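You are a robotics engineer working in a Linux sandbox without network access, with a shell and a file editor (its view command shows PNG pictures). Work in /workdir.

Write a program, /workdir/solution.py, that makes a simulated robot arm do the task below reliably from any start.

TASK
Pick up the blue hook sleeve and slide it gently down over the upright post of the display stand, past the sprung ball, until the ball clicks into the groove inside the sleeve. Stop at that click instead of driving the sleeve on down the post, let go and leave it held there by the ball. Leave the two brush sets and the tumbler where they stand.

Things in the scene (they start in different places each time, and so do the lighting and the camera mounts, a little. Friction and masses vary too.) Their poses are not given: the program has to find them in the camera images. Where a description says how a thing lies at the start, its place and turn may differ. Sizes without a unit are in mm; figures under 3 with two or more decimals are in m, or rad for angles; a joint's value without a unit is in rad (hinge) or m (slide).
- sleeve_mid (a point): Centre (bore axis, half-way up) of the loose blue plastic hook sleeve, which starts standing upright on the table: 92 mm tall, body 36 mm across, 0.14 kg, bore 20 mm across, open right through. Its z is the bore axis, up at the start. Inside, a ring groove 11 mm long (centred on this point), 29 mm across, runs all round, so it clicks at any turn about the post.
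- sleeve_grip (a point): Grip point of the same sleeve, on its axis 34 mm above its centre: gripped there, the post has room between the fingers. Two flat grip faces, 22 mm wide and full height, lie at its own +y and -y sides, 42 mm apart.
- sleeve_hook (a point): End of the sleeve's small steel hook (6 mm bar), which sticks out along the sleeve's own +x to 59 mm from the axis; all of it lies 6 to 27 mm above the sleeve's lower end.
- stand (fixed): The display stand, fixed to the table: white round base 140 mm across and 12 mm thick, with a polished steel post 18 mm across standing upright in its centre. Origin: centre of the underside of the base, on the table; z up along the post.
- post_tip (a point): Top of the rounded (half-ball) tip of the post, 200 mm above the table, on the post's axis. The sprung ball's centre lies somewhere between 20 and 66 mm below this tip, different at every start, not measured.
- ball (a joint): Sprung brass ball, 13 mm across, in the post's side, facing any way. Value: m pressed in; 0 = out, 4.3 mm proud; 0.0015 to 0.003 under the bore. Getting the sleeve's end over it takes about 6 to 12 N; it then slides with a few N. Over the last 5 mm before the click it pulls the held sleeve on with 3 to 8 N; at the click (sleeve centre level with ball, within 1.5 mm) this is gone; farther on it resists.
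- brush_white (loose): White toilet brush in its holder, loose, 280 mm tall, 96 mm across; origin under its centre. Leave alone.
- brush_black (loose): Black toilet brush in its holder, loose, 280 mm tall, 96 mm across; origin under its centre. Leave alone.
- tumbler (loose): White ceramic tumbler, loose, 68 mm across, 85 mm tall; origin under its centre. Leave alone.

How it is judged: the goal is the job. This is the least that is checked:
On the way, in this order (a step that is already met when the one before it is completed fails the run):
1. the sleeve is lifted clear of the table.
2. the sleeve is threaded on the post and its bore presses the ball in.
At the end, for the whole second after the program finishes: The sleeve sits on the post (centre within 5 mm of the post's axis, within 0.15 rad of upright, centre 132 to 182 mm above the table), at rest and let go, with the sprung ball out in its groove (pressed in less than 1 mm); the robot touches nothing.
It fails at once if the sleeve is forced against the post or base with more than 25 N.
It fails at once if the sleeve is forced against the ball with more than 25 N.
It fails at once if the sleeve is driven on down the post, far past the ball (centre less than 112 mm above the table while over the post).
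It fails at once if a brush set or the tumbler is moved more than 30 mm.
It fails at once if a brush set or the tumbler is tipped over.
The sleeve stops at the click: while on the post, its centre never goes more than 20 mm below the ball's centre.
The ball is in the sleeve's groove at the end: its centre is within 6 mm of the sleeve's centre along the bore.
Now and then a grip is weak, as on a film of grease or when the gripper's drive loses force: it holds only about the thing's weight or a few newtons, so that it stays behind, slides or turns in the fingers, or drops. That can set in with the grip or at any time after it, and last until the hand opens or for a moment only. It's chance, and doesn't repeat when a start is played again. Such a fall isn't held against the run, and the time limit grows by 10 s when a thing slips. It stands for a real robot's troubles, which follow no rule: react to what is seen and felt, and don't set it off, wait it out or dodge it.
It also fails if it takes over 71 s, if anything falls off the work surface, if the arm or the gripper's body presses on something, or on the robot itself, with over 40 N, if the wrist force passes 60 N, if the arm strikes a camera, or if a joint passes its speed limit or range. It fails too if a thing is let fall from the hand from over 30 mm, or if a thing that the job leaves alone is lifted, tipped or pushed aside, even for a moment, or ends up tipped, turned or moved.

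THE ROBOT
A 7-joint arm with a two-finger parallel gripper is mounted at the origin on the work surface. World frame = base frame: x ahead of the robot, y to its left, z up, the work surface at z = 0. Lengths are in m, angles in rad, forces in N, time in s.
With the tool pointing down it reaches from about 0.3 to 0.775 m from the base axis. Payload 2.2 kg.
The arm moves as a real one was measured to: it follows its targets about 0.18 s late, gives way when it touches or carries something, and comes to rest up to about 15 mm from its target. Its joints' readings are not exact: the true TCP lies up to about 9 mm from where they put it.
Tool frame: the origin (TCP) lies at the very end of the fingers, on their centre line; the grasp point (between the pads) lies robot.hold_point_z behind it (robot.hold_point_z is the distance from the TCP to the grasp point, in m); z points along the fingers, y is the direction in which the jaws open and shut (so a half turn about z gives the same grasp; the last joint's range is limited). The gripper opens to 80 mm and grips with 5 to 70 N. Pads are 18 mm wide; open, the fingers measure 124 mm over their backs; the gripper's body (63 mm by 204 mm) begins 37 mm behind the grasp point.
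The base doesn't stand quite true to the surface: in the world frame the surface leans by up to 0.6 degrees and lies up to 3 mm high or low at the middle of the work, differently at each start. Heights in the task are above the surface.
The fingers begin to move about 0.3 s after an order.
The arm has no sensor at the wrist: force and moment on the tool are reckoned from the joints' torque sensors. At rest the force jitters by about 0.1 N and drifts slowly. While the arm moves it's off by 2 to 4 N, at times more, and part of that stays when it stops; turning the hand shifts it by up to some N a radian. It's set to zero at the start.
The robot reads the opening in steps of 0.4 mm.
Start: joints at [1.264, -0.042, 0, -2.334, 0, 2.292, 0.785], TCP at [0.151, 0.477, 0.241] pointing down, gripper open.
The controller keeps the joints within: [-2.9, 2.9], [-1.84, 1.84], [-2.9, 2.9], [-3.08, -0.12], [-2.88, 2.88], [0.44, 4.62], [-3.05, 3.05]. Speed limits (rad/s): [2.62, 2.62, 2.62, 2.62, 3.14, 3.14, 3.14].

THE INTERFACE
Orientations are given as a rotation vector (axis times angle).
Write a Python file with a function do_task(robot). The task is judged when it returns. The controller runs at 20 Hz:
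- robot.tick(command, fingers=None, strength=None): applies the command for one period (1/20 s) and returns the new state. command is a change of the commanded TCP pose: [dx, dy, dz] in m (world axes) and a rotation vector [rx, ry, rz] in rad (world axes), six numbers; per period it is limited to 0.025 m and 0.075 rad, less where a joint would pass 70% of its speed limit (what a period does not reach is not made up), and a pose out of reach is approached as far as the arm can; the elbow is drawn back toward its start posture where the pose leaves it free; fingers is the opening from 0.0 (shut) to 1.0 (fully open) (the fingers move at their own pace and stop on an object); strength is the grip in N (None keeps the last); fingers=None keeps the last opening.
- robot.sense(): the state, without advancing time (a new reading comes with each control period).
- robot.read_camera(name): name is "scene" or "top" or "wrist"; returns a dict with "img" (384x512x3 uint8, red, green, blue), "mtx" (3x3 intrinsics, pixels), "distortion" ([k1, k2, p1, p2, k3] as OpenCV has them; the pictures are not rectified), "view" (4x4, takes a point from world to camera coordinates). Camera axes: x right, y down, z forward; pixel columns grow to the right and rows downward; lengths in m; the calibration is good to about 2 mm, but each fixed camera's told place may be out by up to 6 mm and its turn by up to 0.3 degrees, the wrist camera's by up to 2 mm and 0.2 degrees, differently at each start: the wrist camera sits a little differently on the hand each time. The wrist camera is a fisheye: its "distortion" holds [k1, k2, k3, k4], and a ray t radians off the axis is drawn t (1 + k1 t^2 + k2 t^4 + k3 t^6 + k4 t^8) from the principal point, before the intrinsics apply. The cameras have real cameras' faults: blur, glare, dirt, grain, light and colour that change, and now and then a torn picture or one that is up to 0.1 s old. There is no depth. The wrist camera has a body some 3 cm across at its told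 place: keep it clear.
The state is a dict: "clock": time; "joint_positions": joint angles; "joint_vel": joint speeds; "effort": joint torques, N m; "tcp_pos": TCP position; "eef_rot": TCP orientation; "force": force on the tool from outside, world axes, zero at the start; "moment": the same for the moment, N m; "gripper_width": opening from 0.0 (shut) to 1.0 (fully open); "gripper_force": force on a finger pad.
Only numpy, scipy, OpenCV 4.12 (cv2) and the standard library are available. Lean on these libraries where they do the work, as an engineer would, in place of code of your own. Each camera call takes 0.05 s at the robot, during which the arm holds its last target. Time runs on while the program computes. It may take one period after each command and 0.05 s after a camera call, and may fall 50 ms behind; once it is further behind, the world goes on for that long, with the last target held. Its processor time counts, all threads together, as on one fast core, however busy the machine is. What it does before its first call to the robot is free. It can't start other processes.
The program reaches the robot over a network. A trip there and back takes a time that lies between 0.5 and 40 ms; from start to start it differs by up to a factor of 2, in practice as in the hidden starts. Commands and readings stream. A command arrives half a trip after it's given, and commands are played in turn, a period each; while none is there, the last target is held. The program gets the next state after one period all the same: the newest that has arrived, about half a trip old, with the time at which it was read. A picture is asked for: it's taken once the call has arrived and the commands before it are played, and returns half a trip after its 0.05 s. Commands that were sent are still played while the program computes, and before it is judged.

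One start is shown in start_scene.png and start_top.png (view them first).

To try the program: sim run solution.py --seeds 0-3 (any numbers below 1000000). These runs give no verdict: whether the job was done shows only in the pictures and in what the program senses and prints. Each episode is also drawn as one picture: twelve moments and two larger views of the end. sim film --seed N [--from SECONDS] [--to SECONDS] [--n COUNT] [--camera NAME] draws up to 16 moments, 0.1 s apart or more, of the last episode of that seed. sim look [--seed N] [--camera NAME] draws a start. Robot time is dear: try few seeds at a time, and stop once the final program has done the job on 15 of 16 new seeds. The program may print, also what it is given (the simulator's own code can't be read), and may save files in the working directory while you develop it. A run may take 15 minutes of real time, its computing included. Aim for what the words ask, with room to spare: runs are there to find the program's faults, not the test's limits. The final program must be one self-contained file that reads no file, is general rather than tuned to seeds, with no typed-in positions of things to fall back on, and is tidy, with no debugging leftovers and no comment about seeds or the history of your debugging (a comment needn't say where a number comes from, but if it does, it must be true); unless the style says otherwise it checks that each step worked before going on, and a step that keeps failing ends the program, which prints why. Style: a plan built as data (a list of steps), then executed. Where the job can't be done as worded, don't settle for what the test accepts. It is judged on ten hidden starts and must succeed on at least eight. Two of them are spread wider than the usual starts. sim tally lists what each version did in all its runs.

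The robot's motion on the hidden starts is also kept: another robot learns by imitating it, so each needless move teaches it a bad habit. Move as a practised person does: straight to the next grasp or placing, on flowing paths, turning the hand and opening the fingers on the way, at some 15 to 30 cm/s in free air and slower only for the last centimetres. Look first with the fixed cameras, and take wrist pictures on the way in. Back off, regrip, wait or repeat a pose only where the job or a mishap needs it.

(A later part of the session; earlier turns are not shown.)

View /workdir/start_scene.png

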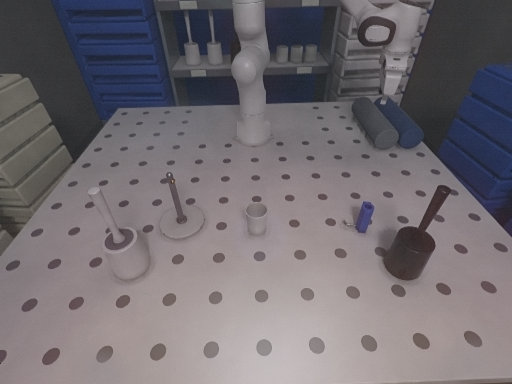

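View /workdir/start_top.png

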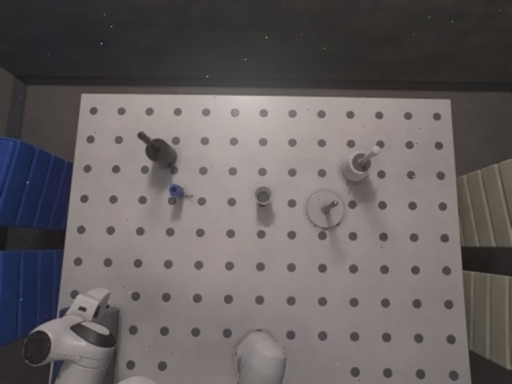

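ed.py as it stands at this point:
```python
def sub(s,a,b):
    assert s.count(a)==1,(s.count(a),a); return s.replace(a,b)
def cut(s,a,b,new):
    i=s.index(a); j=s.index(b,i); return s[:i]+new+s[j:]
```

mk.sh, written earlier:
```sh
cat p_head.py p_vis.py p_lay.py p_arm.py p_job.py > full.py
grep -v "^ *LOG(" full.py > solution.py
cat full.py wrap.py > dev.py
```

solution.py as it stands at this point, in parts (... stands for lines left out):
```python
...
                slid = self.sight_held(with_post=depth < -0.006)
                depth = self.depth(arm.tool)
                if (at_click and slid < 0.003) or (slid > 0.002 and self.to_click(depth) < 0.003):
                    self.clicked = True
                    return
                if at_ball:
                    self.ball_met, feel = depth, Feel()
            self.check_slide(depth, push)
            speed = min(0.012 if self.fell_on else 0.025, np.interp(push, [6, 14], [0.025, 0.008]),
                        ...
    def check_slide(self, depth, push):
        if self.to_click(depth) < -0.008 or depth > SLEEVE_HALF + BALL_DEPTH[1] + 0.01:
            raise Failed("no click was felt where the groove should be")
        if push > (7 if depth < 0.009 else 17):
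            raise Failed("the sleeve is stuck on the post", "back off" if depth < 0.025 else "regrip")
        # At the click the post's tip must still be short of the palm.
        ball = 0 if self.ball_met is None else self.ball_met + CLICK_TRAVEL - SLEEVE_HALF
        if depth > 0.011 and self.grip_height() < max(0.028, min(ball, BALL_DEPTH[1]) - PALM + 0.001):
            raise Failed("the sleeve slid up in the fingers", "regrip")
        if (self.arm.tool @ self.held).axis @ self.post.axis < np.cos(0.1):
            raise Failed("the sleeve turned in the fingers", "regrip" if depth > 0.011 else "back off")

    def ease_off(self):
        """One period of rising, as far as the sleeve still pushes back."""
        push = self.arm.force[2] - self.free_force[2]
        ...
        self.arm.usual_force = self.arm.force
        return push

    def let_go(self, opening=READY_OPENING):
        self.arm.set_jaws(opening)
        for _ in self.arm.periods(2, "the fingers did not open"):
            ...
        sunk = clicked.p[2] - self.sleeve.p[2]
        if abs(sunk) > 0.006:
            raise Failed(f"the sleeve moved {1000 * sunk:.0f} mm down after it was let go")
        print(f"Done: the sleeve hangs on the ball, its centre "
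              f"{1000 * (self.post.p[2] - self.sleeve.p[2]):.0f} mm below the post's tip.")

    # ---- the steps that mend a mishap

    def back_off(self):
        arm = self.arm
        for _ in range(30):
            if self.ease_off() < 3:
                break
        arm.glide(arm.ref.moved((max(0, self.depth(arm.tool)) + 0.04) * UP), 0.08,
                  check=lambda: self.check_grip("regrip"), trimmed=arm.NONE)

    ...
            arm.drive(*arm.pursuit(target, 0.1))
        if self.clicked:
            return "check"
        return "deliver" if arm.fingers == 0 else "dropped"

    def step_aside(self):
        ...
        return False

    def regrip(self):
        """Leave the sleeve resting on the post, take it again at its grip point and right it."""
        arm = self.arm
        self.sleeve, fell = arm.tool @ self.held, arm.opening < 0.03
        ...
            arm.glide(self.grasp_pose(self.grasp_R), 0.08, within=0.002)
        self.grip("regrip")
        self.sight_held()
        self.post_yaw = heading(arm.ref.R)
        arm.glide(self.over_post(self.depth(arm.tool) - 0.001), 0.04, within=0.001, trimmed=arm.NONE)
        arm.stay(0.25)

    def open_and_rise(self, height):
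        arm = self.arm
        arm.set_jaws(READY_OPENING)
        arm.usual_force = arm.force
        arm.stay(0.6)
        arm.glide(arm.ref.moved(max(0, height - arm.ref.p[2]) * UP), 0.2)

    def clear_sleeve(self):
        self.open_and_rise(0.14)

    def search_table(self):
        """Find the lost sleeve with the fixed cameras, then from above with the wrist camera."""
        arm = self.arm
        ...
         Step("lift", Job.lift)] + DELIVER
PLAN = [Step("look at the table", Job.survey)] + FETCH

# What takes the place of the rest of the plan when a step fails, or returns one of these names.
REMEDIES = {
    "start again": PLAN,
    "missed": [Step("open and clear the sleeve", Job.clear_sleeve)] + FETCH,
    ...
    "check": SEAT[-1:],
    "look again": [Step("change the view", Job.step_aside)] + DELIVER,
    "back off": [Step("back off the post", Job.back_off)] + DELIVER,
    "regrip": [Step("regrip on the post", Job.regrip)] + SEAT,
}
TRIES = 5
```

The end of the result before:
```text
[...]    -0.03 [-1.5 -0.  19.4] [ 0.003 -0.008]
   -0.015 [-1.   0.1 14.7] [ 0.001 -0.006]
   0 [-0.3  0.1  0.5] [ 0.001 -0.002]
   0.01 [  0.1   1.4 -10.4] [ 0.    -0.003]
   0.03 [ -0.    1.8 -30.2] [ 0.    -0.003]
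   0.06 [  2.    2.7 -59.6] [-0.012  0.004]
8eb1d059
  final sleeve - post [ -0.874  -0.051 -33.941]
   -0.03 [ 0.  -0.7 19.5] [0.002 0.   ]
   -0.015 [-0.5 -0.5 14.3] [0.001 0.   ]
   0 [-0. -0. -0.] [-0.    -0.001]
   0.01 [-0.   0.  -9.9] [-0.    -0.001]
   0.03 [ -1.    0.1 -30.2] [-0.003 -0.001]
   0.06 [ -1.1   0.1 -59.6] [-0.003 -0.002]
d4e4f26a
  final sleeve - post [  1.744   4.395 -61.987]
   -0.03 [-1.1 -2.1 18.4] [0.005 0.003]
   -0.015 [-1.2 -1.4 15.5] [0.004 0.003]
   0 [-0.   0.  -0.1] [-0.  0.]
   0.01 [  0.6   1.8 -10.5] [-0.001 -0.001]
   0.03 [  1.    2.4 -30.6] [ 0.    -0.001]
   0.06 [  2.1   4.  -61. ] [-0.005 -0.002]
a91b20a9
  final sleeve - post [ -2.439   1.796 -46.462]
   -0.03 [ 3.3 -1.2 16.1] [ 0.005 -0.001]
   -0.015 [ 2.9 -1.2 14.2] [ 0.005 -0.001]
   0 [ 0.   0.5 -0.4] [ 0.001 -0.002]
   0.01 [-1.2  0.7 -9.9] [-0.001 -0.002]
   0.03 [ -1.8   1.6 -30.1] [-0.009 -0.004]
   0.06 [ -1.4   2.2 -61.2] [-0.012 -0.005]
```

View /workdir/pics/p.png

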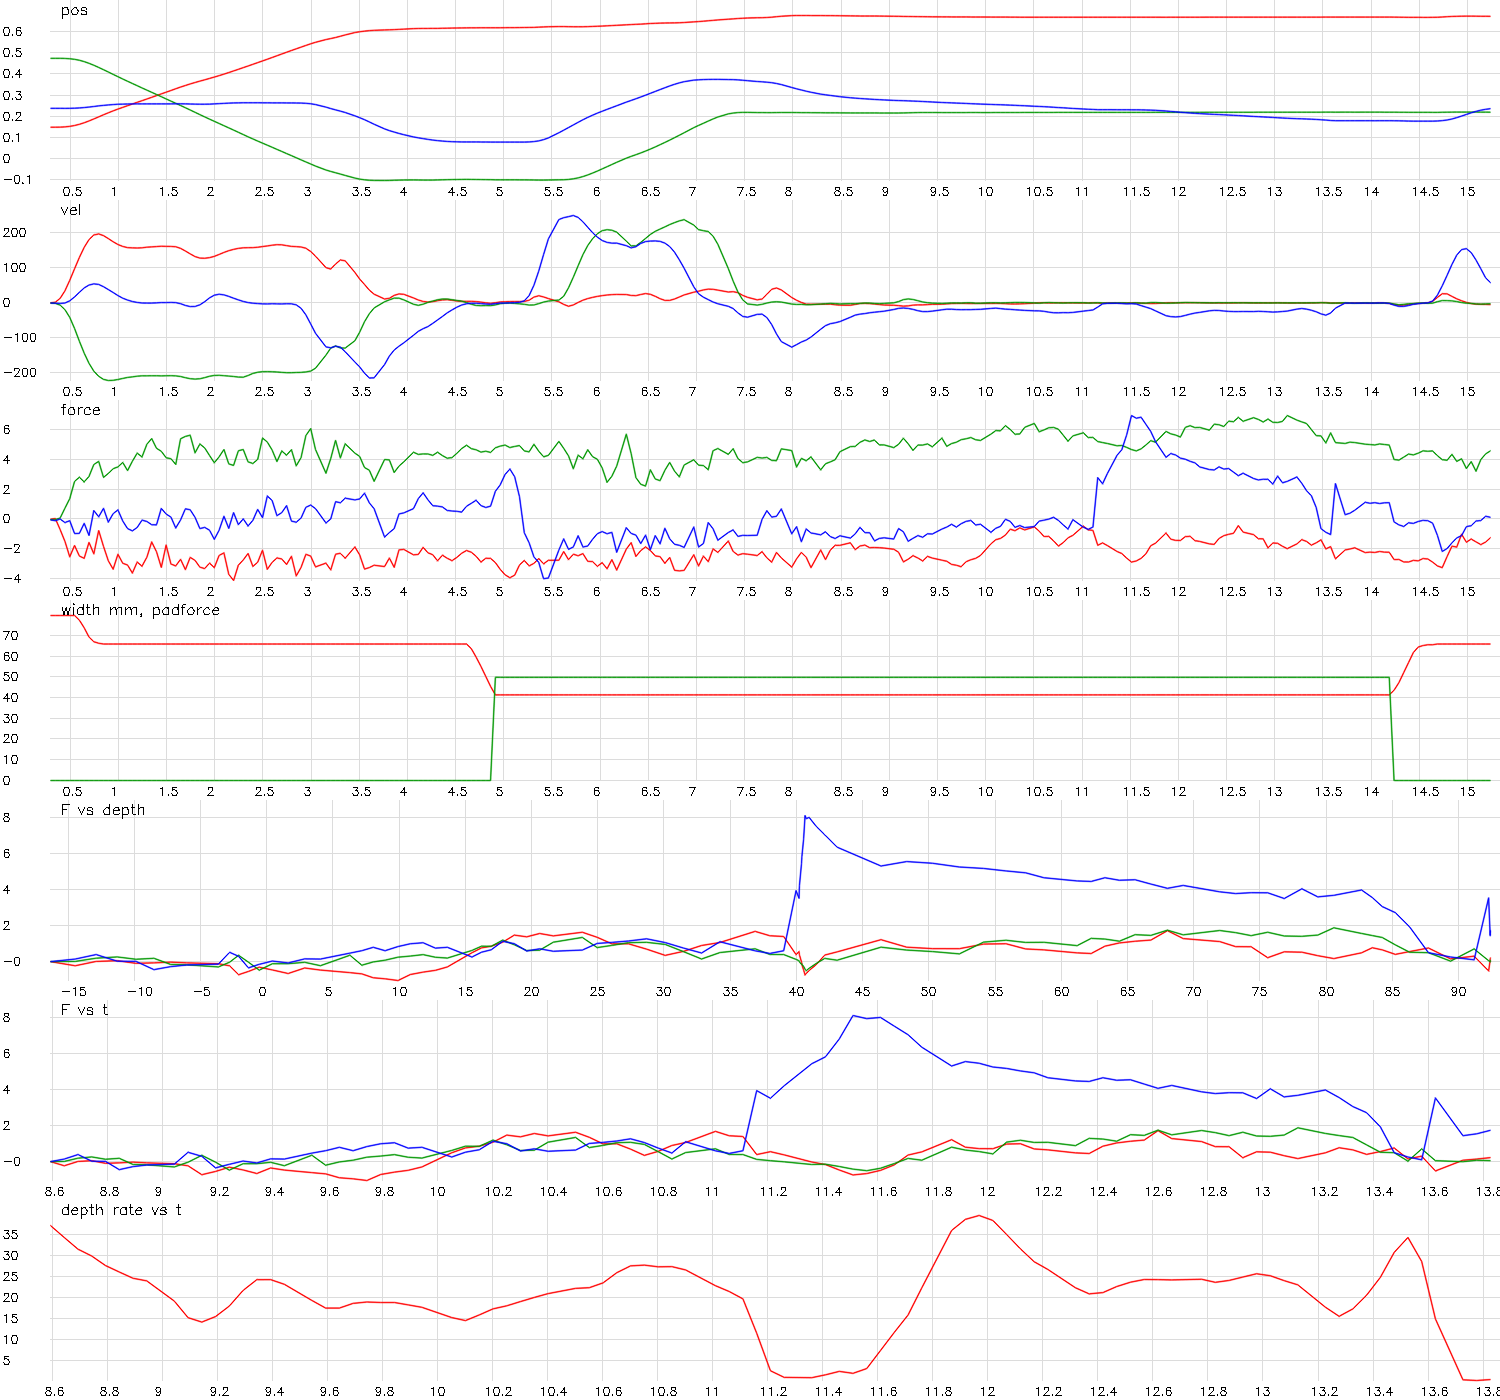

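```bash
cd /workdir; python3 - <<'E'
from ed import *
s=open('p_job.py').read()
s=sub(s,"                if at_ball:\n","                held_up = slid > 0.003 and self.ball_met is None and 0.011 < depth < 0.07\n                if at_ball or held_up:\n")
s=cut(s,"        if push > (7 if","    def ease_off",'''        if push > (7 if depth < 0.009 else 17):
            raise Failed("the sleeve is stuck on the post", "regrip" if self.to_click(depth) < 0.04 else "back off")
        if self.ball_met is not None:       # the ball carries the sleeve, so the fingers may open
            tip_height = min(self.ball_met + CLICK_TRAVEL - SLEEVE_HALF, BALL_DEPTH[1])
            if self.grip_height() < max(0.028, tip_height - PALM + 0.001):
                raise Failed("the sleeve slid up in the fingers", "regrip")
        if (self.arm.tool @ self.held).axis @ self.post.axis < np.cos(0.1):
            raise Failed("the sleeve turned in the fingers", "right it")

''')
s=cut(s,"        self.post_yaw = heading(arm.ref.R)\n        arm.glide","    def open_and_rise",'''        self.post_yaw = heading(arm.ref.R)

    def right_sleeve(self):
        """Swing the held sleeve about its lower end until it is in line with the post."""
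        arm = self.arm
        self.unload()
        arm.glide(self.over_post(self.depth(arm.tool) - 0.001), 0.04, within=0.001,
                  check=lambda: self.check_grip("regrip"), trimmed=arm.NONE)
        arm.stay(0.25)

''')
s=s.replace("take it again at its grip point and right it.","and take it again at its grip point.").replace("on the post, and take","on the post and take")
s=sub(s,"""        for _ in range(30):
            if self.ease_off() < 3:
                break
""","        self.unload()\n")
s=sub(s,"    def let_go(self","""    def unload(self):
        for _ in range(30):
            if self.ease_off() < 3:
                return

    def let_go(self""")
s=sub(s,'''    "regrip": [Step("regrip on the post", Job.regrip)] + SEAT,''','''    "right it": [RIGHT] + SEAT,
    "regrip": [Step("regrip on the post", Job.regrip), RIGHT] + SEAT,''')
s=sub(s,"\n# What takes the place",'RIGHT = Step("right the sleeve", Job.right_sleeve)\n\n# What takes the place')
s=sub(s,"        self.open_and_rise(0.14)\n","        self.open_and_rise(0.14)\n        return None if self.upright() else \"dropped\"\n")
s=sub(s,'''        return "deliver" if arm.fingers == 0 else "dropped"''','''        if arm.fingers == 0:
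            return "deliver"
        self.held = arm.tool.inv() @ self.sleeve
        return "regrip" if self.sleeve.p[2] > 0.1 else "dropped"''')
s=sub(s,'''        print(f"Done: the sleeve hangs on the ball, its centre "
              f"{1000 * (self.post.p[2] - self.sleeve.p[2]):.0f} mm below the post's tip.")''','''        print(f"Done: the sleeve hangs on the ball, its centre "
              f"{1000 * (self.post.p[2] - self.sleeve.p[2]):.0f} mm below the post's tip.")''')
s=sub(s,"                    self.clicked = True\n","""                    self.clicked = True
                    if self.ball_met is not None:
                        print(f"Click, {1000 * (depth - self.ball_met):.0f} mm after meeting the ball.")
""")
open('p_job.py','w').write(s)
E
sh mk.sh; wc solution.py; awk 'length>110' solution.py; sed -n '/^# -* the arm/,$p' solution.py | head -420
```

```bash
cd /workdir; sed -n '/^# -* the arm/,$p' solution.py | tail -n +421
```

```text
 1375  7783 65495 solution.py
        fit = best_of(refine(view, sleeve_edges, start, prior(start), [0.008] * 3 + [lean, lean, 0.3], blocked)
            raise Failed("the sleeve is stuck on the post", "regrip" if self.to_click(depth) < 0.04 else "back off")
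            fit = best_of(refine(view, sleeve_edges, start, start, [0.005] * 3 + [0.05, 0.05, 0.2], blocked, FAR)
        """Stand the sleeve on a free spot; if the grasp does not allow that, lay it there for a better one."""
                options += [(abs(yaw), Pose(spot + SLEEVE_HALF * UP, turn(UP * yaw) @ onto(lying.axis, UP) @ lying.R))
# ---------------------------------------------------------------- the arm

# Modified Denavit-Hartenberg rows (a, d, alpha in quarter turns), the last one out to the TCP.
LINKS = [(0, 0.333, 0), (0, 0, -1), (0, 0.316, 1), (0.0825, 0, 1), (-0.0825, 0.384, -1), (0, 0, 1),
         (0.088, 0.2192, 1)]
JOINT_LOW = np.array([-2.9, -1.84, -2.9, -3.08, -2.88, 0.44, -3.05])
JOINT_HIGH = np.array([2.9, 1.84, 2.9, -0.12, 2.88, 4.62, 3.05])
JOINT_SPEED = np.array([2.62] * 4 + [3.14] * 3)
HAND_TWIST = np.pi / 4


def link_frames(joints):
    frames = [Pose(np.zeros(3), np.eye(3))]
    for (a, d, alpha), angle in zip(LINKS, joints - np.r_[np.zeros(6), HAND_TWIST]):
        R = turn([alpha * np.pi / 2, 0, 0])
        frames.append(frames[-1] @ Pose(np.array([a, 0, 0]) + d * R[:, 2], R @ turn(UP * angle)))
    return frames[1:]


def jacobian(frames):
    axes, origins = np.array([f.axis for f in frames]), np.array([f.p for f in frames])
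    return np.vstack([np.cross(axes, frames[-1].p - origins).T, axes.T])


def follow(joints, target):
    """The joints with which the arm would reach a nearby pose, or None if it would be at a limit."""
    for _ in range(3):
        frames = link_frames(joints)
        tool, J = frames[-1], jacobian(frames)
        error = np.r_[target.p - tool.p, turn_between(tool.R, target.R)]
        drawn = -0.06 * joints * (np.arange(7) == 2)        # the elbow is drawn back upright
        joints = joints + drawn + np.linalg.lstsq(J, error - J @ drawn, rcond=None)[0]
    free = np.minimum(joints - JOINT_LOW, JOINT_HIGH - joints).min() > 0.2 and joints[3] < -0.7
    return joints if free and norm(error) < 0.01 else None


def highest(place):
    """How high the TCP can be held over this place, pointing down, short of a stretched arm."""
    shoulder, (offset, hand, _) = LINKS[0][1], LINKS[-1]
    return shoulder - hand + np.sqrt(max(0.0, 0.705 ** 2 - (norm(place[:2]) - offset) ** 2))


class Arm:
    """Moves a smooth reference pose and trims the commands so that the hand really follows it."""

    LAG = 0.18
    ACCEL, BRAKE = 0.8, 0.35                    # m/s^2
    SPIN, SPIN_ACCEL = 1.1, 3.0                 # rad/s, rad/s^2
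    MAX_OFFSET = np.array([0.025] * 3 + [0.09] * 3)
    ALL, LEVEL, NONE = np.ones(6), np.array([1, 1, 0, 1, 1, 1]), np.zeros(6)

    def __init__(self, robot):
        self.robot = robot
        self.read(robot.sense())
        self.ref = self.tool
        self.vel, self.spin, self.usual_force = np.zeros(3), np.zeros(3), self.force
        self.trail = deque([(self.clock, self.ref, (0.0, 0.0, 0.0))], maxlen=8)
        self.offsets = deque([np.zeros(6)], maxlen=6)       # of the commands from the reference
        self.fingers, self.strength = None, None
        self.mount = self.tool.inv() @ self.look("wrist").camera

    def read(self, state):
        self.clock = state["clock"]
        self.tool = Pose(np.array(state["tcp_pos"], float), turn(state["eef_rot"]))
        self.force = np.array(state["force"], float)
        self.opening = state["gripper_width"] * JAW_SPAN
        self.joints = np.array(state["joint_positions"], float)

    def look(self, name):
        self.last_look = self.clock
        return View(name, self.robot.read_camera(name))

    def set_jaws(self, opening, strength=None):
        self.fingers, self.strength = opening / JAW_SPAN, strength

    def trim(self):
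        """The change of the offset that works off the hand's error against the lagging reference.

        Changes that have not taken effect yet are allowed for (a Smith predictor).
        At speed the error is mostly lag, so there the offset is left to fade instead.
        """
        times, refs, paces = zip(*self.trail)
        errors = np.array([np.r_[ref.p - self.tool.p, turn_between(self.tool.R, ref.R)] for ref in refs])
        error = np.array([np.interp(self.clock - self.LAG, times, e) for e in errors.T])
        level, rise, spin = np.max(paces[-5:], axis=0)
        haste = (level / 0.05) ** 2 + (spin / 0.3) ** 2 + np.array([0, 0, (rise / 0.06) ** 2, 0, 0, 0])
        under_way = self.offsets[-1] - self.offsets[0]
        rate = 7 * (np.clip(error, -self.MAX_OFFSET / 3, self.MAX_OFFSET / 3) - under_way)
        return DT * (rate - 1.5 * haste * self.offsets[-1] * (haste > 1)) / (1 + haste)

    def drive(self, vel, spin=np.zeros(3), trimmed=ALL):
        """One period at this velocity, with errors worked off along the `trimmed` axes."""
        self.read(self.robot.sense())
        elapsed = float(np.clip(self.clock - self.trail[-1][0], DT, 2 * DT))
        self.vel = self.vel + limited(vel - self.vel, self.ACCEL * elapsed)
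        self.spin = self.spin + limited(spin - self.spin, self.SPIN_ACCEL * elapsed)
        shift, twist = limited(self.vel * elapsed, 0.023), limited(self.spin * elapsed, 0.068)
        rates = np.linalg.lstsq(jacobian(link_frames(self.joints)), np.r_[shift, twist] / DT, rcond=None)[0]
        excess = max(1.0, np.abs(rates / JOINT_SPEED).max() / 0.52)     # the controller would cut it short
        shift, twist = shift / excess, twist / excess
        offset = np.clip(self.offsets[-1] + self.trim() * trimmed, -self.MAX_OFFSET, self.MAX_OFFSET)
        command = np.r_[shift, twist] + offset - self.offsets[-1]
        self.offsets.append(offset)
        self.ref = self.ref.moved(shift, twist)
        self.trail.append((self.clock, self.ref, (norm(self.vel[:2]), abs(self.vel[2]), norm(self.spin))))
        self.read(self.robot.tick(command, self.fingers, self.strength))
        self.usual_force = self.usual_force + 0.06 * (self.force - self.usual_force)

    def pursuit(self, target, speed):
        """The velocity and spin that bring the reference to rest at the target."""
        gap, twist = target.p - self.ref.p, turn_between(self.ref.R, target.R)
        level, rise = (limited(4.5 * part, min(speed, np.sqrt(2 * self.BRAKE * norm(part))))
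                       for part in (gap * (1, 1, 0), gap * UP))
        return (limited(level + rise, speed),
                limited(4.5 * twist, min(self.SPIN, np.sqrt(self.SPIN_ACCEL * norm(twist)))))

    def steer(self, target, speed, trimmed=ALL):
        """One period toward the target, through what should be free air."""
        self.drive(*self.pursuit(target, speed), trimmed)
        self.check_free()

    def glide(self, target, speed, within=0.01, check=lambda: None, trimmed=ALL):
        """Go straight to the target, turning in step, until the reference is `within` of it."""
        for _ in self.periods(12, "the hand did not get where it was sent"):
            gap, twist = target.p - self.ref.p, turn_between(self.ref.R, target.R)
            if norm(gap) + 0.1 * norm(twist) < within:
                return
            vel, spin = self.pursuit(target, speed)
            time = max(norm(gap) / (norm(vel) + 1e-9), norm(twist) / (norm(spin) + 1e-9))
            self.drive(gap / time, twist / time, trimmed)
            self.check_free()
            check()

    def check_free(self):
        if norm(self.force - self.usual_force) > 14:
            raise Failed("the hand ran into something", "bumped")

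    def stay(self, seconds):
        for _ in range(round(seconds / DT)):
            self.drive(np.zeros(3), trimmed=self.NONE)

    def periods(self, seconds, why, remedy=None):
        """Yields once per turn of a control loop; fails when the time is up."""
        end = self.clock + seconds
        while self.clock < end:
            yield
        raise Failed(why, remedy)


# ---------------------------------------------------------------- the job

GRIP_HEIGHT = 0.038     # above the sleeve's centre; leaves the palm room over the post's tip
GRIP_FORCE = 50.0
READY_OPENING = 0.066
CRUISE = 0.26
LOOK_HEIGHT = 0.31      # the fingers pass over everything
SURE = 0.55             # support from which a fit is believed

# The hand as balls (x, y, z, radius) in the tool frame: fingers, body, camera, wrist.
FINGER_BALLS = np.array([(0, s * y, z, 0.011) for s in (-1, 1)
                         for y, z in ((0.037, -0.008), (0.044, -0.032))])
BODY_BALLS = np.array([(0, y, z, 0.034) for y in span(0.072, 0.024) for z in (-0.076, -0.1)]
                      + [(0.069, -0.025, -0.092, 0.022), (0, 0, -0.14, 0.062), (0, 0, -0.2, 0.062),
                         (0, 0, -0.25, 0.055)])
FOREARM_BALLS = np.array([(0, 0, 0, 0.065), (0, 0.08, 0, 0.058), (0, 0.08, -0.07, 0.045),
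                          (0, 0.05, -0.14, 0.05), (0, 0, -0.22, 0.065)])       # in link 5's frame
SLEEVE_BALLS = np.array([(0, 0, z, 0.024) for z in span(0.03, 0.03)] + [(0.045, 0, -0.03, 0.016)])


class Feel:
    """The recent history of the hand's way down the post and of the force against it."""

    def __init__(self):
        self.history = deque(maxlen=60)

    def add(self, clock, way, push):
        self.history.append((clock, way, push))

    def slower_than(self, speed):
        if len(self.history) < 8:
            return False
        time, way, _ = np.subtract(self.history[-1], self.history[-4])
        return way < speed * time

    def pushes(self, near, far):
        """The forces met between these distances back from where the hand is."""
        _, way, push = np.array(self.history).T
        return push[(way[-1] - way > near) & (way[-1] - way < far)]

    def ran_free(self):
        sliding = self.pushes(0.006, 0.016)
        return len(sliding) > 3 and np.median(sliding) < 1.5 and not self.was_pulled()

    def was_pulled(self):
        """Whether the sliding force gave way over the last few millimetres."""
        sliding, last = self.pushes(0.006, 0.016), self.pushes(0.0005, 0.005)
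        return len(sliding) > 3 and len(last) > 0 and np.median(sliding) > max(1.0, last.min() + 2)


def room(pose, balls, obstacles):
    """The least distance between the balls, given in this frame, and upright cylinders."""
    centres, (x, y, radius, top) = pose.apply(balls[:, :3]).T[..., None], obstacles.T
    beside = np.maximum(np.hypot(centres[0] - x, centres[1] - y) - radius, 0)
    return (np.hypot(beside, np.maximum(centres[2] - top, 0)) - balls[:, 3:]).min(initial=np.inf)


def not_lower(seen, before):
    """An old picture from a sinking camera shows things too low, so accept little of a drop."""
    return seen.moved(max(0, before.p[2] - 0.001 - seen.p[2]) * UP)


class Job:
    """What is known about the scene, and the steps that act on it."""

    def __init__(self, robot):
        self.arm = Arm(robot)
        self.tip_length = robot.hold_point_z
        self.obstacles = None       # upright cylinders (x, y, radius, top)
        self.post = None            # frame at the post's tip
        self.sleeve = None          # the sleeve's last pose when not in the hand
        self.held = None            # the sleeve's pose in the tool frame
        self.grasp_R = None         # the hand's orientation for the next grasp
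        self.grasp_turn = 0.0       # its heading less the sleeve's
        self.post_yaw = None        # the hand's heading over the post
        self.post_fixes = 0
        self.free_force = None      # force reading with the sleeve hanging free over the post
        self.ball_met = None        # depth at which the sleeve's end met the ball
        self.fell_on = False        # it fell onto the post, so it may be past the ball's edge unfelt
        self.clicked = False

    # ---- geometry

    def clearance(self, pose, balls):
        """The least distance of the balls from the obstacles and from the table."""
        over_table = pose.apply(balls[:, :3])[:, 2] - balls[:, 3]
        return min(room(pose, balls, self.obstacles), over_table.min())

    def hand_room(self, tool):
        return min(room(tool, FINGER_BALLS, self.obstacles), self.clearance(tool, BODY_BALLS))

    def passable(self, route, margin, held=None):
        """Whether the arm can glide through these poses without meeting a thing or a joint limit."""
        poses = [between(a, b, share) for a, b in zip([self.arm.ref] + route, route)
                 for share in np.linspace(0.1, 1, 10)]
        if any(self.hand_room(pose) < margin for pose in reversed(poses)):
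            return False
        if held and any(room(pose @ held, SLEEVE_BALLS, self.obstacles) < margin for pose in poses[10:]):
            return False
        joints = self.arm.joints
        for pose in poses:
            joints = follow(joints, pose)
            if joints is None or self.clearance(link_frames(joints)[4], FOREARM_BALLS) < 0.035:
                return False
        return True

    def steer_clear(self, target, speed, least_room=0.02):
        """One period toward the target, but staying high, or rising, where a thing is in the way."""
        ref = self.arm.ref
        ahead = ref.moved(limited(target.p - ref.p, 0.09), limited(turn_between(ref.R, target.R), 0.4))
        needed = min(least_room, self.hand_room(ref)) - 0.003
        if self.hand_room(ahead) < needed:
            if self.hand_room(Pose(np.r_[ahead.p[:2], ref.p[2]], ahead.R)) >= needed:
                target = Pose(np.r_[target.p[:2], ref.p[2]], target.R)
            else:
                target = ref.moved(0.06 * UP)
        self.arm.steer(target, speed)

    def yaw_cost(self, yaw, place):
        """Favours a short turn that keeps the last joint in range and the hand clear of things."""
        ref = self.arm.ref
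        swing = wrap(yaw - heading(ref.R))
        last_joint = self.arm.joints[6] + wrap(bearing(place) - bearing(self.arm.tool.p)) - (
            swing + wrap(heading(ref.R) - heading(self.arm.tool.R)))
        return abs(swing) + 30 * max(0, abs(last_joint) - 2.35)

    def choose_grasp(self):
        """Grip the standing sleeve by its flats, or by its round sides if a thing is in the way."""
        def cost(quarters):
            yaw = heading(self.sleeve.R) + quarters * np.pi / 2
            spare = self.hand_room(self.grasp_pose(pointing_down(yaw)))
            return self.yaw_cost(yaw, self.sleeve.p) + 4 * (quarters % 2) + 1000 * max(0, 0.01 - spare)
        self.grasp_R = pointing_down(heading(self.sleeve.R) + min(range(4), key=cost) * np.pi / 2)
        if self.hand_room(self.grasp_pose(self.grasp_R)) < -0.012:
            raise Failed("there is no room for the hand at the sleeve")
        self.grasp_turn = heading(self.grasp_R) - heading(self.sleeve.R)

    def square_grasp(self):
        """Keep to the chosen sides of the sleeve, unless its turn was badly misjudged."""
        change = wrap(2 * (heading(self.sleeve.R) + self.grasp_turn - heading(self.grasp_R))) / 2
        if abs(change) < 0.4:
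            self.grasp_R = pointing_down(heading(self.grasp_R) + change)
        else:
            self.choose_grasp()

    def choose_post_yaw(self):
        """The heading for the hand over the post, with room for its body all the way down."""
        lowest = self.post.p + (GRIP_HEIGHT - self.tip_length - BALL_DEPTH[1]) * UP
        others = self.obstacles[np.hypot(*(self.obstacles[:, :2] - lowest[:2]).T) > 0.05]

        def cost(yaw):
            spare = room(Pose(lowest, pointing_down(yaw)), BODY_BALLS, others)
            return self.yaw_cost(yaw, lowest) + 100 * max(0, 0.04 - spare)
        self.post_yaw = min(heading(self.arm.ref.R) + span(np.pi, np.pi / 12), key=cost)

    def grasp_pose(self, R):
        height = GRIP_HEIGHT if self.upright() else 0.026
        return Pose(self.sleeve.p + height * self.sleeve.axis + self.tip_length * R[:, 2], R)

    def upright(self):
        return self.sleeve.axis[2] > 0.9

    def grip_height(self):
        return self.held.inv().apply(-self.tip_length * UP)[2]

    def depth(self, tool):
        """How far the held sleeve's lower end is below the post's tip."""
        return self.post.p[2] - (tool @ self.held).apply(-SLEEVE_HALF * UP)[2]

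    def over_post(self, depth):
        """The hand's pose that holds the sleeve in line with the post, at this depth."""
        R = pointing_down(self.post_yaw)
        R = onto(R @ self.held.axis, self.post.axis) @ R
        return Pose(self.post.p - depth * UP - R @ self.held.apply(-SLEEVE_HALF * UP), R)

    # ---- seeing with the wrist camera

    def wrist_view(self):
        """A wrist picture, the hand's pose in it, and a test for what the hand hides."""
        view = self.arm.look("wrist")
        tool = view.camera @ self.arm.mount.inv()
        local, opening = tool.inv(), self.arm.opening

        def behind_hand(points, eye):
            return hidden(local.apply(points), local.apply(eye), lambda q: in_hand(q, opening))
        return view, tool, behind_hand

    def look_due(self, interval):
        return self.arm.clock - self.arm.last_look > interval

    def sight_sleeve(self, wide):
        """Update the pose of the sleeve on the table; returns whether it was seen."""
        view, _, blocked = self.wrist_view()
        view.focus(box(self.sleeve, (-0.05, -0.05, -0.06), (0.05, 0.05, 0.06)))
        guesses = [self.sleeve]
        if wide and self.upright():
            guesses = [self.sleeve.moved(0, UP * yaw) for yaw in np.arange(-5, 5) * np.pi / 10]
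        shifts = level_shifts(0.024, 0.002) if wide else level_shifts(0.0075, 0.0015)
        if self.upright():
            lean, prior = 0.012, lambda start: Pose(start.p, turn(UP * heading(start.R)))
        else:
            lean, prior = 0.05, lambda start: start
        fit = best_of(refine(view, sleeve_edges, start, prior(start), [0.008] * 3 + [lean, lean, 0.3], blocked)
                      for start in matches(view, sleeve_edges, guesses, shifts, blocked)[:2])
        if fit.support > SURE:
            self.sleeve = fit.pose if wide or self.clicked else not_lower(fit.pose, self.sleeve)
        return fit.support > SURE

    def fit_in_jaws(self, view, tool, blocked):
        """Fit the held sleeve where it was; failing that, slid and swung between the jaws."""
        guess, slack = tool @ self.held, [0.005] * 3 + [0.02, 0.05, 0.03]
        shifts = grid(span(0.003, 0.0015), span(0.0015, 0.0015), span(0.014, 0.001)) @ guess.R.T
        start = matches(view, sleeve_edges, [guess], shifts, blocked)[0]
        fit = refine(view, sleeve_edges, start, start, slack, blocked)
        if fit.support > 0.7 or (fit.support > 0.6 and norm(fit.pose.p - guess.p) < 0.003):
            return fit
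        view.focus(box(guess, (-0.06, -0.06, -0.07), (0.06, 0.06, 0.07)))
        swung = [guess.moved(lift * guess.axis, swing * tool.R[:, 1])
                 for lift in span(0.018, 0.018) for swing in span(0.4, 0.08)]
        shifts = grid(span(0.02, 0.002), [0.0], span(0.009, 0.003)) @ tool.R.T
        wide = best_of(refine(view, sleeve_edges, start, start, slack, blocked, FAR)
                       for start in matches(view, sleeve_edges, swung, shifts, blocked, blur=2.5)[:4])
        return wide if wide.support > fit.support + 0.03 else fit

    def sight_held(self, with_post=False):
        """Update the sleeve's pose in the hand, and the post's; returns how far the sleeve slid up."""
        view, tool, behind_hand = self.wrist_view()
        corners = [box(tool @ self.held, (-0.035, -0.035, -0.07), (0.035, 0.035, 0.06))]
        if with_post:
            corners += [box(self.post, (-0.09, -0.09, -0.2), (0.09, 0.09, -0.18)),
                        box(self.post, (-0.035,) * 3, (0.035,) * 3)]
        view.focus(np.vstack(corners))
        fit = self.fit_in_jaws(view, tool, behind_hand)
        slid = 0.0
        if fit.support > SURE:
            seen = tool.inv() @ fit.pose
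            change = self.held.inv().apply(seen.p)
            if norm(change) > 0.002 or seen.axis @ self.held.axis < np.cos(0.04):
                self.held, slid = seen, change[2] * (abs(change[2]) > 0.002)
            else:
                self.held = between(self.held, seen, 0.4)
        if with_post:
            self.fit_post(view, tool, behind_hand)
        return slid

    def fit_post(self, view, tool, behind_hand):
        local = (tool @ self.held).inv()
        levels = np.linspace(-SLEEVE_HALF - 0.002, SLEEVE_HALF, 8)[:, None, None]

        def blocked(points, eye):
            q, e = local.apply(points), local.apply(eye)
            crossings = e + (q - e) * (levels - e[2]) / (q[:, 2:] - e[2])
            behind_sleeve = (in_sleeve(crossings, 0.003) & (q[:, 2] < levels[..., 0])).any(axis=0)
            return behind_sleeve | behind_hand(points, eye)

        if self.post_fixes < 2:
            shifts, lean = grid(span(0.024, 0.002), span(0.024, 0.002), span(0.008, 0.008)), 0.012
        else:
            shifts, lean = level_shifts(0.003, 0.0015), 0.003
        start = matches(view, stand_edges, [self.post], shifts, blocked)[0]
        fit = refine(view, stand_edges, start, start, [0.008, 0.008, 0.005, lean, lean, 0.01], blocked,
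                     favour=white_rim)
        if fit.support > SURE:
            agrees = self.post_fixes and norm((fit.pose.p - self.post.p)[:2]) < 0.006
            self.post = not_lower(fit.pose, self.post) if agrees else fit.pose
            self.post_fixes = self.post_fixes + 1 if agrees else 1

    def check_grip(self, remedy="dropped"):
        if self.arm.opening < 0.03:
            raise Failed("the sleeve slipped out of the fingers", remedy)
```

```text
    # ---- the steps of the plan

    def survey(self):
        views = [self.arm.look(name) for name in ("scene", "top")]
        brushes = find_round(views, BRUSH, 2)
        stands = find_round(views, STAND, 1, brushes)
        tumblers = find_round(views, TUMBLER, 1, brushes + stands)
        self.sleeve = find_standing(views)
        if not stands or self.sleeve is None:
            raise Failed("the fixed cameras do not show the stand and the sleeve", "start again")
        self.post = Pose(stands[0] + POST_TOP * UP, np.eye(3))
        self.obstacles = np.array(
            [(*p[:2], *size) for places, sizes in (
                (brushes, [(0.048, 0.12), (0.014, 0.28)]), (tumblers, [(0.034, 0.085)]),
                (stands, [(0.012, POST_TOP), (BASE_R, BASE_TOP)])) for p in places for size in sizes])

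    def reach(self):
        """Come down a funnel onto the grasp, measuring the sleeve on the way."""
        arm, fixes, misses = self.arm, 0, 0
        arm.set_jaws(READY_OPENING)
        if self.upright():
            self.choose_grasp()
        for _ in arm.periods(12, "the hand did not settle at the sleeve", "dropped"):
            goal = self.grasp_pose(self.grasp_R)
            *across, along = goal.inv().apply(arm.ref.p)
            off = norm(across) + 0.06 * norm(turn_between(arm.ref.R, goal.R))
            height = np.interp(off, [0.003, 0.012, 0.05, 0.12], [0, 0.05, 0.13, 0.19])
            height = max(height, (0.13, 0.06, 0)[min(fixes, 2)])
            speed = np.interp(norm(goal.p - arm.ref.p), [0.01, 0.06, 0.16], [0.06, 0.14, CRUISE])
            if self.upright():
                self.steer_clear(goal.moved(-height * goal.axis), speed, min(0.02, self.hand_room(goal)))
            else:
                arm.steer(goal.moved(-height * goal.axis), speed)
            left = goal.inv().apply(arm.tool.p)
            if fixes >= 2 and norm(left[:2]) < 0.0035 and norm(left) < 0.008:
                return              # the hand settles while the fingers start to close
            clear = norm(left) > 0.03
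            if norm(across) < 0.05 and along > -0.22 and clear and self.look_due(0.28):
                if self.sight_sleeve(wide=not fixes or misses > 0):
                    fixes, misses = fixes + 1, 0
                    if self.upright():
                        self.square_grasp()
                else:
                    misses += 1
                if misses >= 5 and fixes < 2:
                    raise Failed("the wrist camera does not find the sleeve there", "dropped")

    def grip(self, remedy="missed"):
        arm, goal = self.arm, self.grasp_pose(self.grasp_R)
        arm.set_jaws(0, GRIP_FORCE)
        openings = deque(maxlen=3)
        for _ in arm.periods(2, "the fingers did not close", remedy):
            arm.steer(goal, 0.05, arm.ALL if arm.opening > 0.048 else arm.NONE)
            openings.append(arm.opening)
            if max(openings) < 0.049 and len(openings) == 3 and np.ptp(openings) < 0.0005:
                break
        self.check_grip(remedy)
        held = arm.tool.inv() @ self.sleeve
        square = min((sign * held.R[:, k] for sign in (1, -1) for k in (0, 1)), key=lambda v: -v[1])
        if square[1] > 0.95:        # the pads have centred the sleeve and turned it square
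            held = Pose(held.p * (1, 0, 1), onto(square, (0, 1, 0)) @ held.R)
        self.held = held

    def lift(self):
        """Straight up, until the hook is about to clear the tumbler."""
        arm, start = self.arm, self.arm.ref
        arm.last_look = arm.clock
        for _ in arm.periods(4, "the hand did not rise"):
            arm.steer(start.moved(0.3 * UP), 0.24)
            self.check_grip("missed")
            if self.look_due(0.4):
                self.sight_held()
            if self.grip_height() > SLEEVE_HALF:
                raise Failed("the sleeve is sliding out of the fingers", "put back")
            if arm.ref.p[2] - start.p[2] > 0.075:
                return

    def carry(self):
        """In an arc to above the post, then down toward it, measuring both on the way."""
        arm = self.arm
        self.post_fixes, self.free_force, self.ball_met, self.fell_on = 0, None, None, False
        self.choose_post_yaw()
        top = np.clip(highest(self.post.p) - self.over_post(0).p[2], 0.045, 0.11)
        misses = 0
        for _ in arm.periods(12, "the hand did not settle over the post", "look again"):
            side, gap = norm((self.over_post(0).p - arm.ref.p)[:2]), -self.depth(arm.ref)
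            height = max(np.interp(side, [0.003, 0.015, 0.05], [0.0, 0.07, 0.11]),
                         (0.11, 0.095, 0)[min(self.post_fixes, 2)])
            target = self.over_post(-min(height, top))
            if side > 0.05:         # keep the hook away from the post until it is above the tip
                target = target.moved(limited((arm.ref.p - target.p) * (1, 1, 0),
                                              np.interp(gap, [0.0, 0.03], [0.09, 0])))
            self.steer_clear(target, np.interp(side + abs(gap), [0.02, 0.06, 0.16], [0.035, 0.09, CRUISE]))
            self.check_grip("missed" if arm.tool.p[2] < 0.14 else "regrip" if side < 0.015 else "dropped")
            if self.post_fixes >= 2 and side < 0.003 and gap < 0.02:
                return
            near = side < 0.06 and gap > 0
            if self.look_due(0.3 if near else 0.7):
                self.sight_held(with_post=near)
                misses += near and self.post_fixes < 2
                if misses > 7:
                    raise Failed("the wrist camera does not find the post", "look again")

    def slide(self):
        """Down the post. The sleeve stalls twice: when its end meets the ball, and at the click."""
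        arm, feel = self.arm, Feel()
        free, speed = deque(maxlen=6), 0.0
        for _ in arm.periods(20, "the sleeve did not get to the click"):
            self.check_grip("regrip")
            depth = self.depth(arm.tool)
            if depth < -0.002 or self.free_force is None:
                free.append(arm.force)
                self.free_force = np.mean(free, axis=0)
            force = arm.force - self.free_force
            push = force[2]
            feel.add(arm.clock, -arm.tool.p[2], push)
            at_ball, at_click = self.judge(feel, speed, depth, push)
            if at_click:
                arm.vel = np.zeros(3)
            if at_ball or at_click or self.to_click(depth) < -0.008 or self.look_due(0.45):
                slid = self.sight_held(with_post=depth < -0.006)
                depth = self.depth(arm.tool)
                if (at_click and slid < 0.003) or (slid > 0.002 and self.to_click(depth) < 0.003):
                    self.clicked = True
                    if self.ball_met is not None:
                        print(f"Click, {1000 * (depth - self.ball_met):.0f} mm after meeting the ball.")
                    return
                held_up = slid > 0.003 and self.ball_met is None and 0.011 < depth < 0.07
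                if at_ball or held_up:
                    self.ball_met, feel = depth, Feel()
            self.check_slide(depth, push)
            speed = min(0.012 if self.fell_on else 0.025, np.interp(push, [6, 14], [0.025, 0.008]),
                        np.interp(self.to_click(depth), [0.011, 0.02], [0.009, 0.025]))
            if depth < 0.003:
                astray = norm(((arm.tool @ self.held).apply(-SLEEVE_HALF * UP) - self.post.p)[:2])
                speed *= np.interp(astray, [0.002, 0.005], [1, 0.4])
                vel, spin = arm.pursuit(self.over_post(self.depth(arm.ref)), 0.02)
                arm.drive(vel - speed * UP, spin, arm.LEVEL)
            else:
                sideways = force * (1, 1, 0)
                give = limited(0.003 * (sideways - limited(sideways, 1.2)), 0.008)
                arm.drive(give - speed * UP, trimmed=arm.NONE)

    def judge(self, feel, speed, depth, push):
        """Whether the sleeve's end has just met the ball, and whether the ball has just clicked in."""
        stalled = feel.slower_than(0.3 * speed)
        if stalled and feel.was_pulled() and depth > (0.063 if self.fell_on else 0.07):
            return False, True
        if self.ball_met is None:
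            slowed = push > 3.2 and feel.slower_than(0.5 * speed)
            return 0.01 < depth < 0.07 and (slowed or push > 5.5), False
        if stalled and push > 3.2 and depth < 0.07 and feel.ran_free():
            return True, False      # what was taken for the ball before was only a rub
        return False, stalled and self.to_click(depth) < 0.005

    def to_click(self, depth):
        return np.inf if self.ball_met is None else self.ball_met + CLICK_TRAVEL - depth

    def check_slide(self, depth, push):
        if self.to_click(depth) < -0.008 or depth > SLEEVE_HALF + BALL_DEPTH[1] + 0.01:
            raise Failed("no click was felt where the groove should be")
        if push > (7 if depth < 0.009 else 17):
            raise Failed("the sleeve is stuck on the post", "regrip" if self.to_click(depth) < 0.04 else "back off")
        if self.ball_met is not None:       # the ball carries the sleeve, so the fingers may open
            tip_height = min(self.ball_met + CLICK_TRAVEL - SLEEVE_HALF, BALL_DEPTH[1])
            if self.grip_height() < max(0.028, tip_height - PALM + 0.001):
                raise Failed("the sleeve slid up in the fingers", "regrip")
        if (self.arm.tool @ self.held).axis @ self.post.axis < np.cos(0.1):
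            raise Failed("the sleeve turned in the fingers", "right it")

    def ease_off(self):
        """One period of rising, as far as the sleeve still pushes back."""
        push = self.arm.force[2] - self.free_force[2]
        self.arm.drive(np.clip(0.004 * (push - 1.5), 0, 0.04) * UP, trimmed=self.arm.NONE)
        self.arm.usual_force = self.arm.force
        return push

    def unload(self):
        for _ in range(30):
            if self.ease_off() < 3:
                return

    def let_go(self, opening=READY_OPENING):
        self.arm.set_jaws(opening)
        for _ in self.arm.periods(2, "the fingers did not open"):
            self.ease_off()
            if self.arm.opening > opening - 0.006:
                return

    def release(self):
        arm = self.arm
        self.sleeve = arm.tool @ self.held
        self.let_go()
        arm.glide(arm.ref.moved(0.07 * UP), 0.15, within=0.003)

    def confirm(self):
        """The sleeve must hang where it clicked."""
        clicked = self.sleeve
        if not any(self.sight_sleeve(wide=False) for _ in range(3)):
            raise Failed("the sleeve is not seen where it clicked")
        sunk = clicked.p[2] - self.sleeve.p[2]
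        if abs(sunk) > 0.006:
            raise Failed(f"the sleeve moved {1000 * sunk:.0f} mm down after it was let go")
        print(f"Done: the sleeve hangs on the ball, its centre "
              f"{1000 * (self.post.p[2] - self.sleeve.p[2]):.0f} mm below the post's tip.")

    # ---- the steps that mend a mishap

    def back_off(self):
        arm = self.arm
        self.unload()
        arm.glide(arm.ref.moved((max(0, self.depth(arm.tool)) + 0.04) * UP), 0.08,
                  check=lambda: self.check_grip("regrip"), trimmed=arm.NONE)

    def retreat(self):
        arm = self.arm
        arm.vel, arm.spin, arm.usual_force = np.zeros(3), np.zeros(3), arm.force
        target = arm.tool.moved(0.03 * UP)
        for _ in range(15):
            arm.drive(*arm.pursuit(target, 0.1))
        if self.clicked:
            return "check"
        if arm.fingers == 0:
            return "deliver"
        self.held = arm.tool.inv() @ self.sleeve
        return "regrip" if self.sleeve.p[2] > 0.1 else "dropped"

    def step_aside(self):
        """Give the wrist camera another view of the post, and ask the fixed cameras again."""
        arm = self.arm
        arm.glide(arm.ref.moved(0, 0.4 * UP * np.sign(arm.joints[6])), 0.1, check=self.check_grip)
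        for stand in find_round([arm.look(name) for name in ("scene", "top")], STAND):
            self.post = Pose(stand + POST_TOP * UP, np.eye(3))

    def find_on_post(self, fell):
        """Find the sleeve resting on the post: where it was last, or anywhere below if it fell."""
        was = self.post.p[2] - self.sleeve.apply(-SLEEVE_HALF * UP)[2]
        depths = np.arange(max(was, 0.018), 0.125, 0.014) if fell else [max(was - 0.003, 0.012)]
        leans = [np.r_[lean, 0] for lean in grid(span(0.32, 0.08), span(0.32, 0.08)) if norm(lean) < 0.35]
        guesses = []
        for depth in depths:
            for lean in (lean for lean in leans if norm(lean) * (depth - POST_R) < 0.0035):
                R = turn(lean) @ turn(UP * heading(self.sleeve.R))
                guesses.append(Pose(self.post.p - depth * UP + SLEEVE_HALF * R[:, 2], R))
        shifts = grid(span(0.004, 0.002), span(0.004, 0.002), span(0.008, 0.002))
        for _ in range(2):
            self.arm.stay(0.15)
            view, _, blocked = self.wrist_view()
            starts = matches(view, sleeve_edges, guesses, shifts, blocked, blur=2.0)[:3]
            starts = matches(view, sleeve_edges, [start.moved(0, yaw * start.axis) for start in starts
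                                                  for yaw in span(1.5 if fell else 0.3, 0.3)],
                             shifts / 2, blocked, blur=2.0)[:4]
            fit = best_of(refine(view, sleeve_edges, start, start, [0.005] * 3 + [0.05, 0.05, 0.2], blocked, FAR)
                          for start in starts)
            if fit.support > SURE:
                self.sleeve = fit.pose
                yaw = heading(self.sleeve.R)
                yaw += np.pi / 2 * round(wrap(self.post_yaw - yaw) / (np.pi / 2))
                self.grasp_R = onto(UP, self.sleeve.axis) @ pointing_down(yaw)
                return True
        return False

    def regrip(self):
        """Leave the sleeve resting on the post and take it again at its grip point."""
        arm = self.arm
        self.sleeve, fell = arm.tool @ self.held, arm.opening < 0.03
        if self.free_force is None:
            self.free_force = arm.force
        self.fell_on |= fell
        self.let_go(READY_OPENING if fell else 0.056)
        if not self.find_on_post(fell):
            raise Failed("the sleeve is not on the post", "dropped")
        arm.glide(self.grasp_pose(self.grasp_R), 0.08, within=0.002)
        if self.find_on_post(fell=False):       # it may have leant over meanwhile
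            arm.glide(self.grasp_pose(self.grasp_R), 0.08, within=0.002)
        self.grip("regrip")
        self.sight_held()
        self.post_yaw = heading(arm.ref.R)

    def right_sleeve(self):
        """Swing the held sleeve about its lower end until it is in line with the post."""
        arm = self.arm
        self.unload()
        arm.glide(self.over_post(self.depth(arm.tool) - 0.001), 0.04, within=0.001,
                  check=lambda: self.check_grip("regrip"), trimmed=arm.NONE)
        arm.stay(0.25)

    def open_and_rise(self, height):
        arm = self.arm
        arm.set_jaws(READY_OPENING)
        arm.usual_force = arm.force
        arm.stay(0.6)
        arm.glide(arm.ref.moved(max(0, height - arm.ref.p[2]) * UP), 0.2)

    def clear_sleeve(self):
        self.open_and_rise(0.14)
        return None if self.upright() else "dropped"

    def search_table(self):
        """Find the lost sleeve with the fixed cameras, then from above with the wrist camera."""
        arm = self.arm
        self.open_and_rise(LOOK_HEIGHT)
        before = None
        for _ in arm.periods(4, "the sleeve is nowhere to be seen at rest on the table", "dropped"):
            place = find_blue([arm.look(name) for name in ("scene", "top")], [0.015, 0.03])
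            if place is not None and before is not None and norm(place - before) < 0.03:
                break
            before = place
            arm.stay(0.1)
        over = limited(place, 0.68)
        yaw = bearing(place) + np.clip(wrap(heading(arm.ref.R) - bearing(place)), -0.6, 1.6)
        arm.glide(Pose(over + LOOK_HEIGHT * UP, pointing_down(yaw)), CRUISE, within=0.003)
        arm.stay(0.2)
        view, _, blocked = self.wrist_view()
        fit = find_resting(view, place, blocked)
        if fit.support < SURE:
            raise Failed("the wrist camera does not make out the sleeve", "dropped")
        self.sleeve = fit.pose
        if not self.upright():
            return "stand it up"

    def lean_over(self):
        """Lean the hand over the lying sleeve's upper end, as far as there is room for."""
        level = np.r_[self.sleeve.axis[:2], 0] / norm(self.sleeve.axis[:2])
        half_way = Pose(self.arm.ref.p, pointing_down(bearing(self.sleeve.p) + HAND_TWIST))
        for margin, lean, flip in [(m, lean, flip) for m in (0.015, 0.004)
                                   for lean in (0.75, 0.55, 0.35, 0, -0.3, -0.6) for flip in (1, -1)]:
            R = turn(lean * np.cross(UP, level)) @ pointing_down(bearing(-flip * level))
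            goal = self.grasp_pose(R)
            hover = goal.moved(-0.13 * goal.axis)
            high = Pose(np.r_[hover.p[:2], LOOK_HEIGHT], R)
            for route in ([hover], [high, hover], [half_way, high, hover]):
                if self.passable(route + [goal], margin):
                    self.grasp_R = R
                    for pose in route:
                        self.arm.glide(pose, CRUISE, within=0.02)
                    return
        raise Failed("the sleeve lies where the hand cannot take it")

    def stand_up(self):
        """Stand the sleeve on a free spot; if the grasp does not allow that, lay it there for a better one."""
        arm = self.arm
        spots = [p for p in table_grid(0.04).astype(float) if 0.42 < norm(p) < 0.6 and p[0] > 0.3
                 and np.hypot(*(self.obstacles[:, :2] - p[:2]).T).min() > 0.17]
        spots = sorted(spots, key=lambda p: norm(p - arm.ref.p))[:30:5]
        lying = arm.ref @ self.held
        options = []
        for spot in spots:
            if arm.ref.axis @ lying.axis < -0.3:
                options += [(abs(yaw), Pose(spot + SLEEVE_HALF * UP, turn(UP * yaw) @ onto(lying.axis, UP) @ lying.R))
                            for yaw in span(2.4, 0.6)]
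            inward = wrap(bearing(-spot) - bearing(lying.axis))
            options += [(20 + abs(yaw), Pose(spot + FLAT_OUT * UP, turn(UP * (inward + yaw)) @ lying.R))
                        for yaw in span(1.0, 0.5)]
        for _, goal, height in sorted(
                ((0.1 * cost + norm(pose.p - lying.p) + height, pose @ self.held.inv(), height)
                 for cost, pose in options for height in (0.15, 0.33)), key=lambda option: option[0]):
            route = [Pose(np.r_[pose.p[:2], height], pose.R) for pose in (arm.ref, goal)]
            if self.passable(route + [goal], 0.004, self.held):
                break
        else:
            raise Failed("there is no free way to stand the sleeve up")
        self.sleeve = goal @ self.held
        for pose in route:
            arm.glide(pose, 0.2, within=0.03, check=self.check_grip)
        self.sight_held()
        self.set_down()
        return None if self.upright() else "dropped"

    def set_down(self):
        """Lower the held sleeve to its place on the table, let go and draw back."""
        arm = self.arm
        R = onto(arm.ref.R @ self.held.axis, self.sleeve.axis) @ arm.ref.R
        goal = Pose(self.sleeve.p - R @ self.held.p, R)
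        arm.glide(goal.moved(0.015 * UP), 0.15, within=0.003, check=lambda: self.check_grip("missed"))
        arm.stay(0.2)
        self.free_force = arm.force
        while arm.force[2] - self.free_force[2] < 4 and arm.ref.p[2] > goal.p[2] - 0.016:
            arm.drive(-0.025 * UP, trimmed=arm.LEVEL)
        self.sleeve = Pose(self.sleeve.p, (arm.tool @ self.held).R)
        self.let_go()
        arm.glide(arm.ref.moved(-0.06 * arm.ref.axis + 0.04 * UP), 0.15, within=0.02)


# ---------------------------------------------------------------- the plan

Step = namedtuple("Step", "name action")

SEAT = [Step("slide down to the click", Job.slide),
        Step("let go", Job.release),
        Step("check that it hangs", Job.confirm)]
DELIVER = [Step("carry to the post", Job.carry)] + SEAT
FETCH = [Step("reach for the sleeve", Job.reach),
         Step("grip", Job.grip),
         Step("lift", Job.lift)] + DELIVER
PLAN = [Step("look at the table", Job.survey)] + FETCH
RIGHT = Step("right the sleeve", Job.right_sleeve)

# What takes the place of the rest of the plan when a step fails, or returns one of these names.
REMEDIES = {
    "start again": PLAN,
    "missed": [Step("open and clear the sleeve", Job.clear_sleeve)] + FETCH,
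    "put back": [Step("put the sleeve back", Job.set_down)] + FETCH,
    "dropped": [Step("search the table", Job.search_table)] + FETCH,
    "stand it up": [Step("lean over the sleeve", Job.lean_over),
                    Step("reach for the lying sleeve", Job.reach),
                    Step("grip the lying sleeve", lambda job: job.grip("dropped")),
                    Step("stand it up", Job.stand_up)] + FETCH,
    "bumped": [Step("retreat", Job.retreat)],
    "deliver": DELIVER,
    "check": SEAT[-1:],
    "look again": [Step("change the view", Job.step_aside)] + DELIVER,
    "back off": [Step("back off the post", Job.back_off)] + DELIVER,
    "right it": [RIGHT] + SEAT,
    "regrip": [Step("regrip on the post", Job.regrip), RIGHT] + SEAT,
}
TRIES = 5


def do_task(robot):
    cv2.setNumThreads(1)
    job, steps, setbacks = Job(robot), deque(PLAN), Counter()
    while steps:
        step = steps.popleft()
        try:
            remedy = step.action(job)
        except Failed as failure:
            print(f"{job.arm.clock:.1f} s, '{step.name}': {failure}.")
            remedy = failure.remedy
            if remedy is None:
                print("Stopping: there is no remedy for that.")
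                return
        if remedy:
            setbacks[step.name] += 1
            if setbacks[step.name] >= TRIES:
                print(f"Stopping: '{step.name}' keeps failing.")
                return
            steps = deque(REMEDIES[remedy])
```

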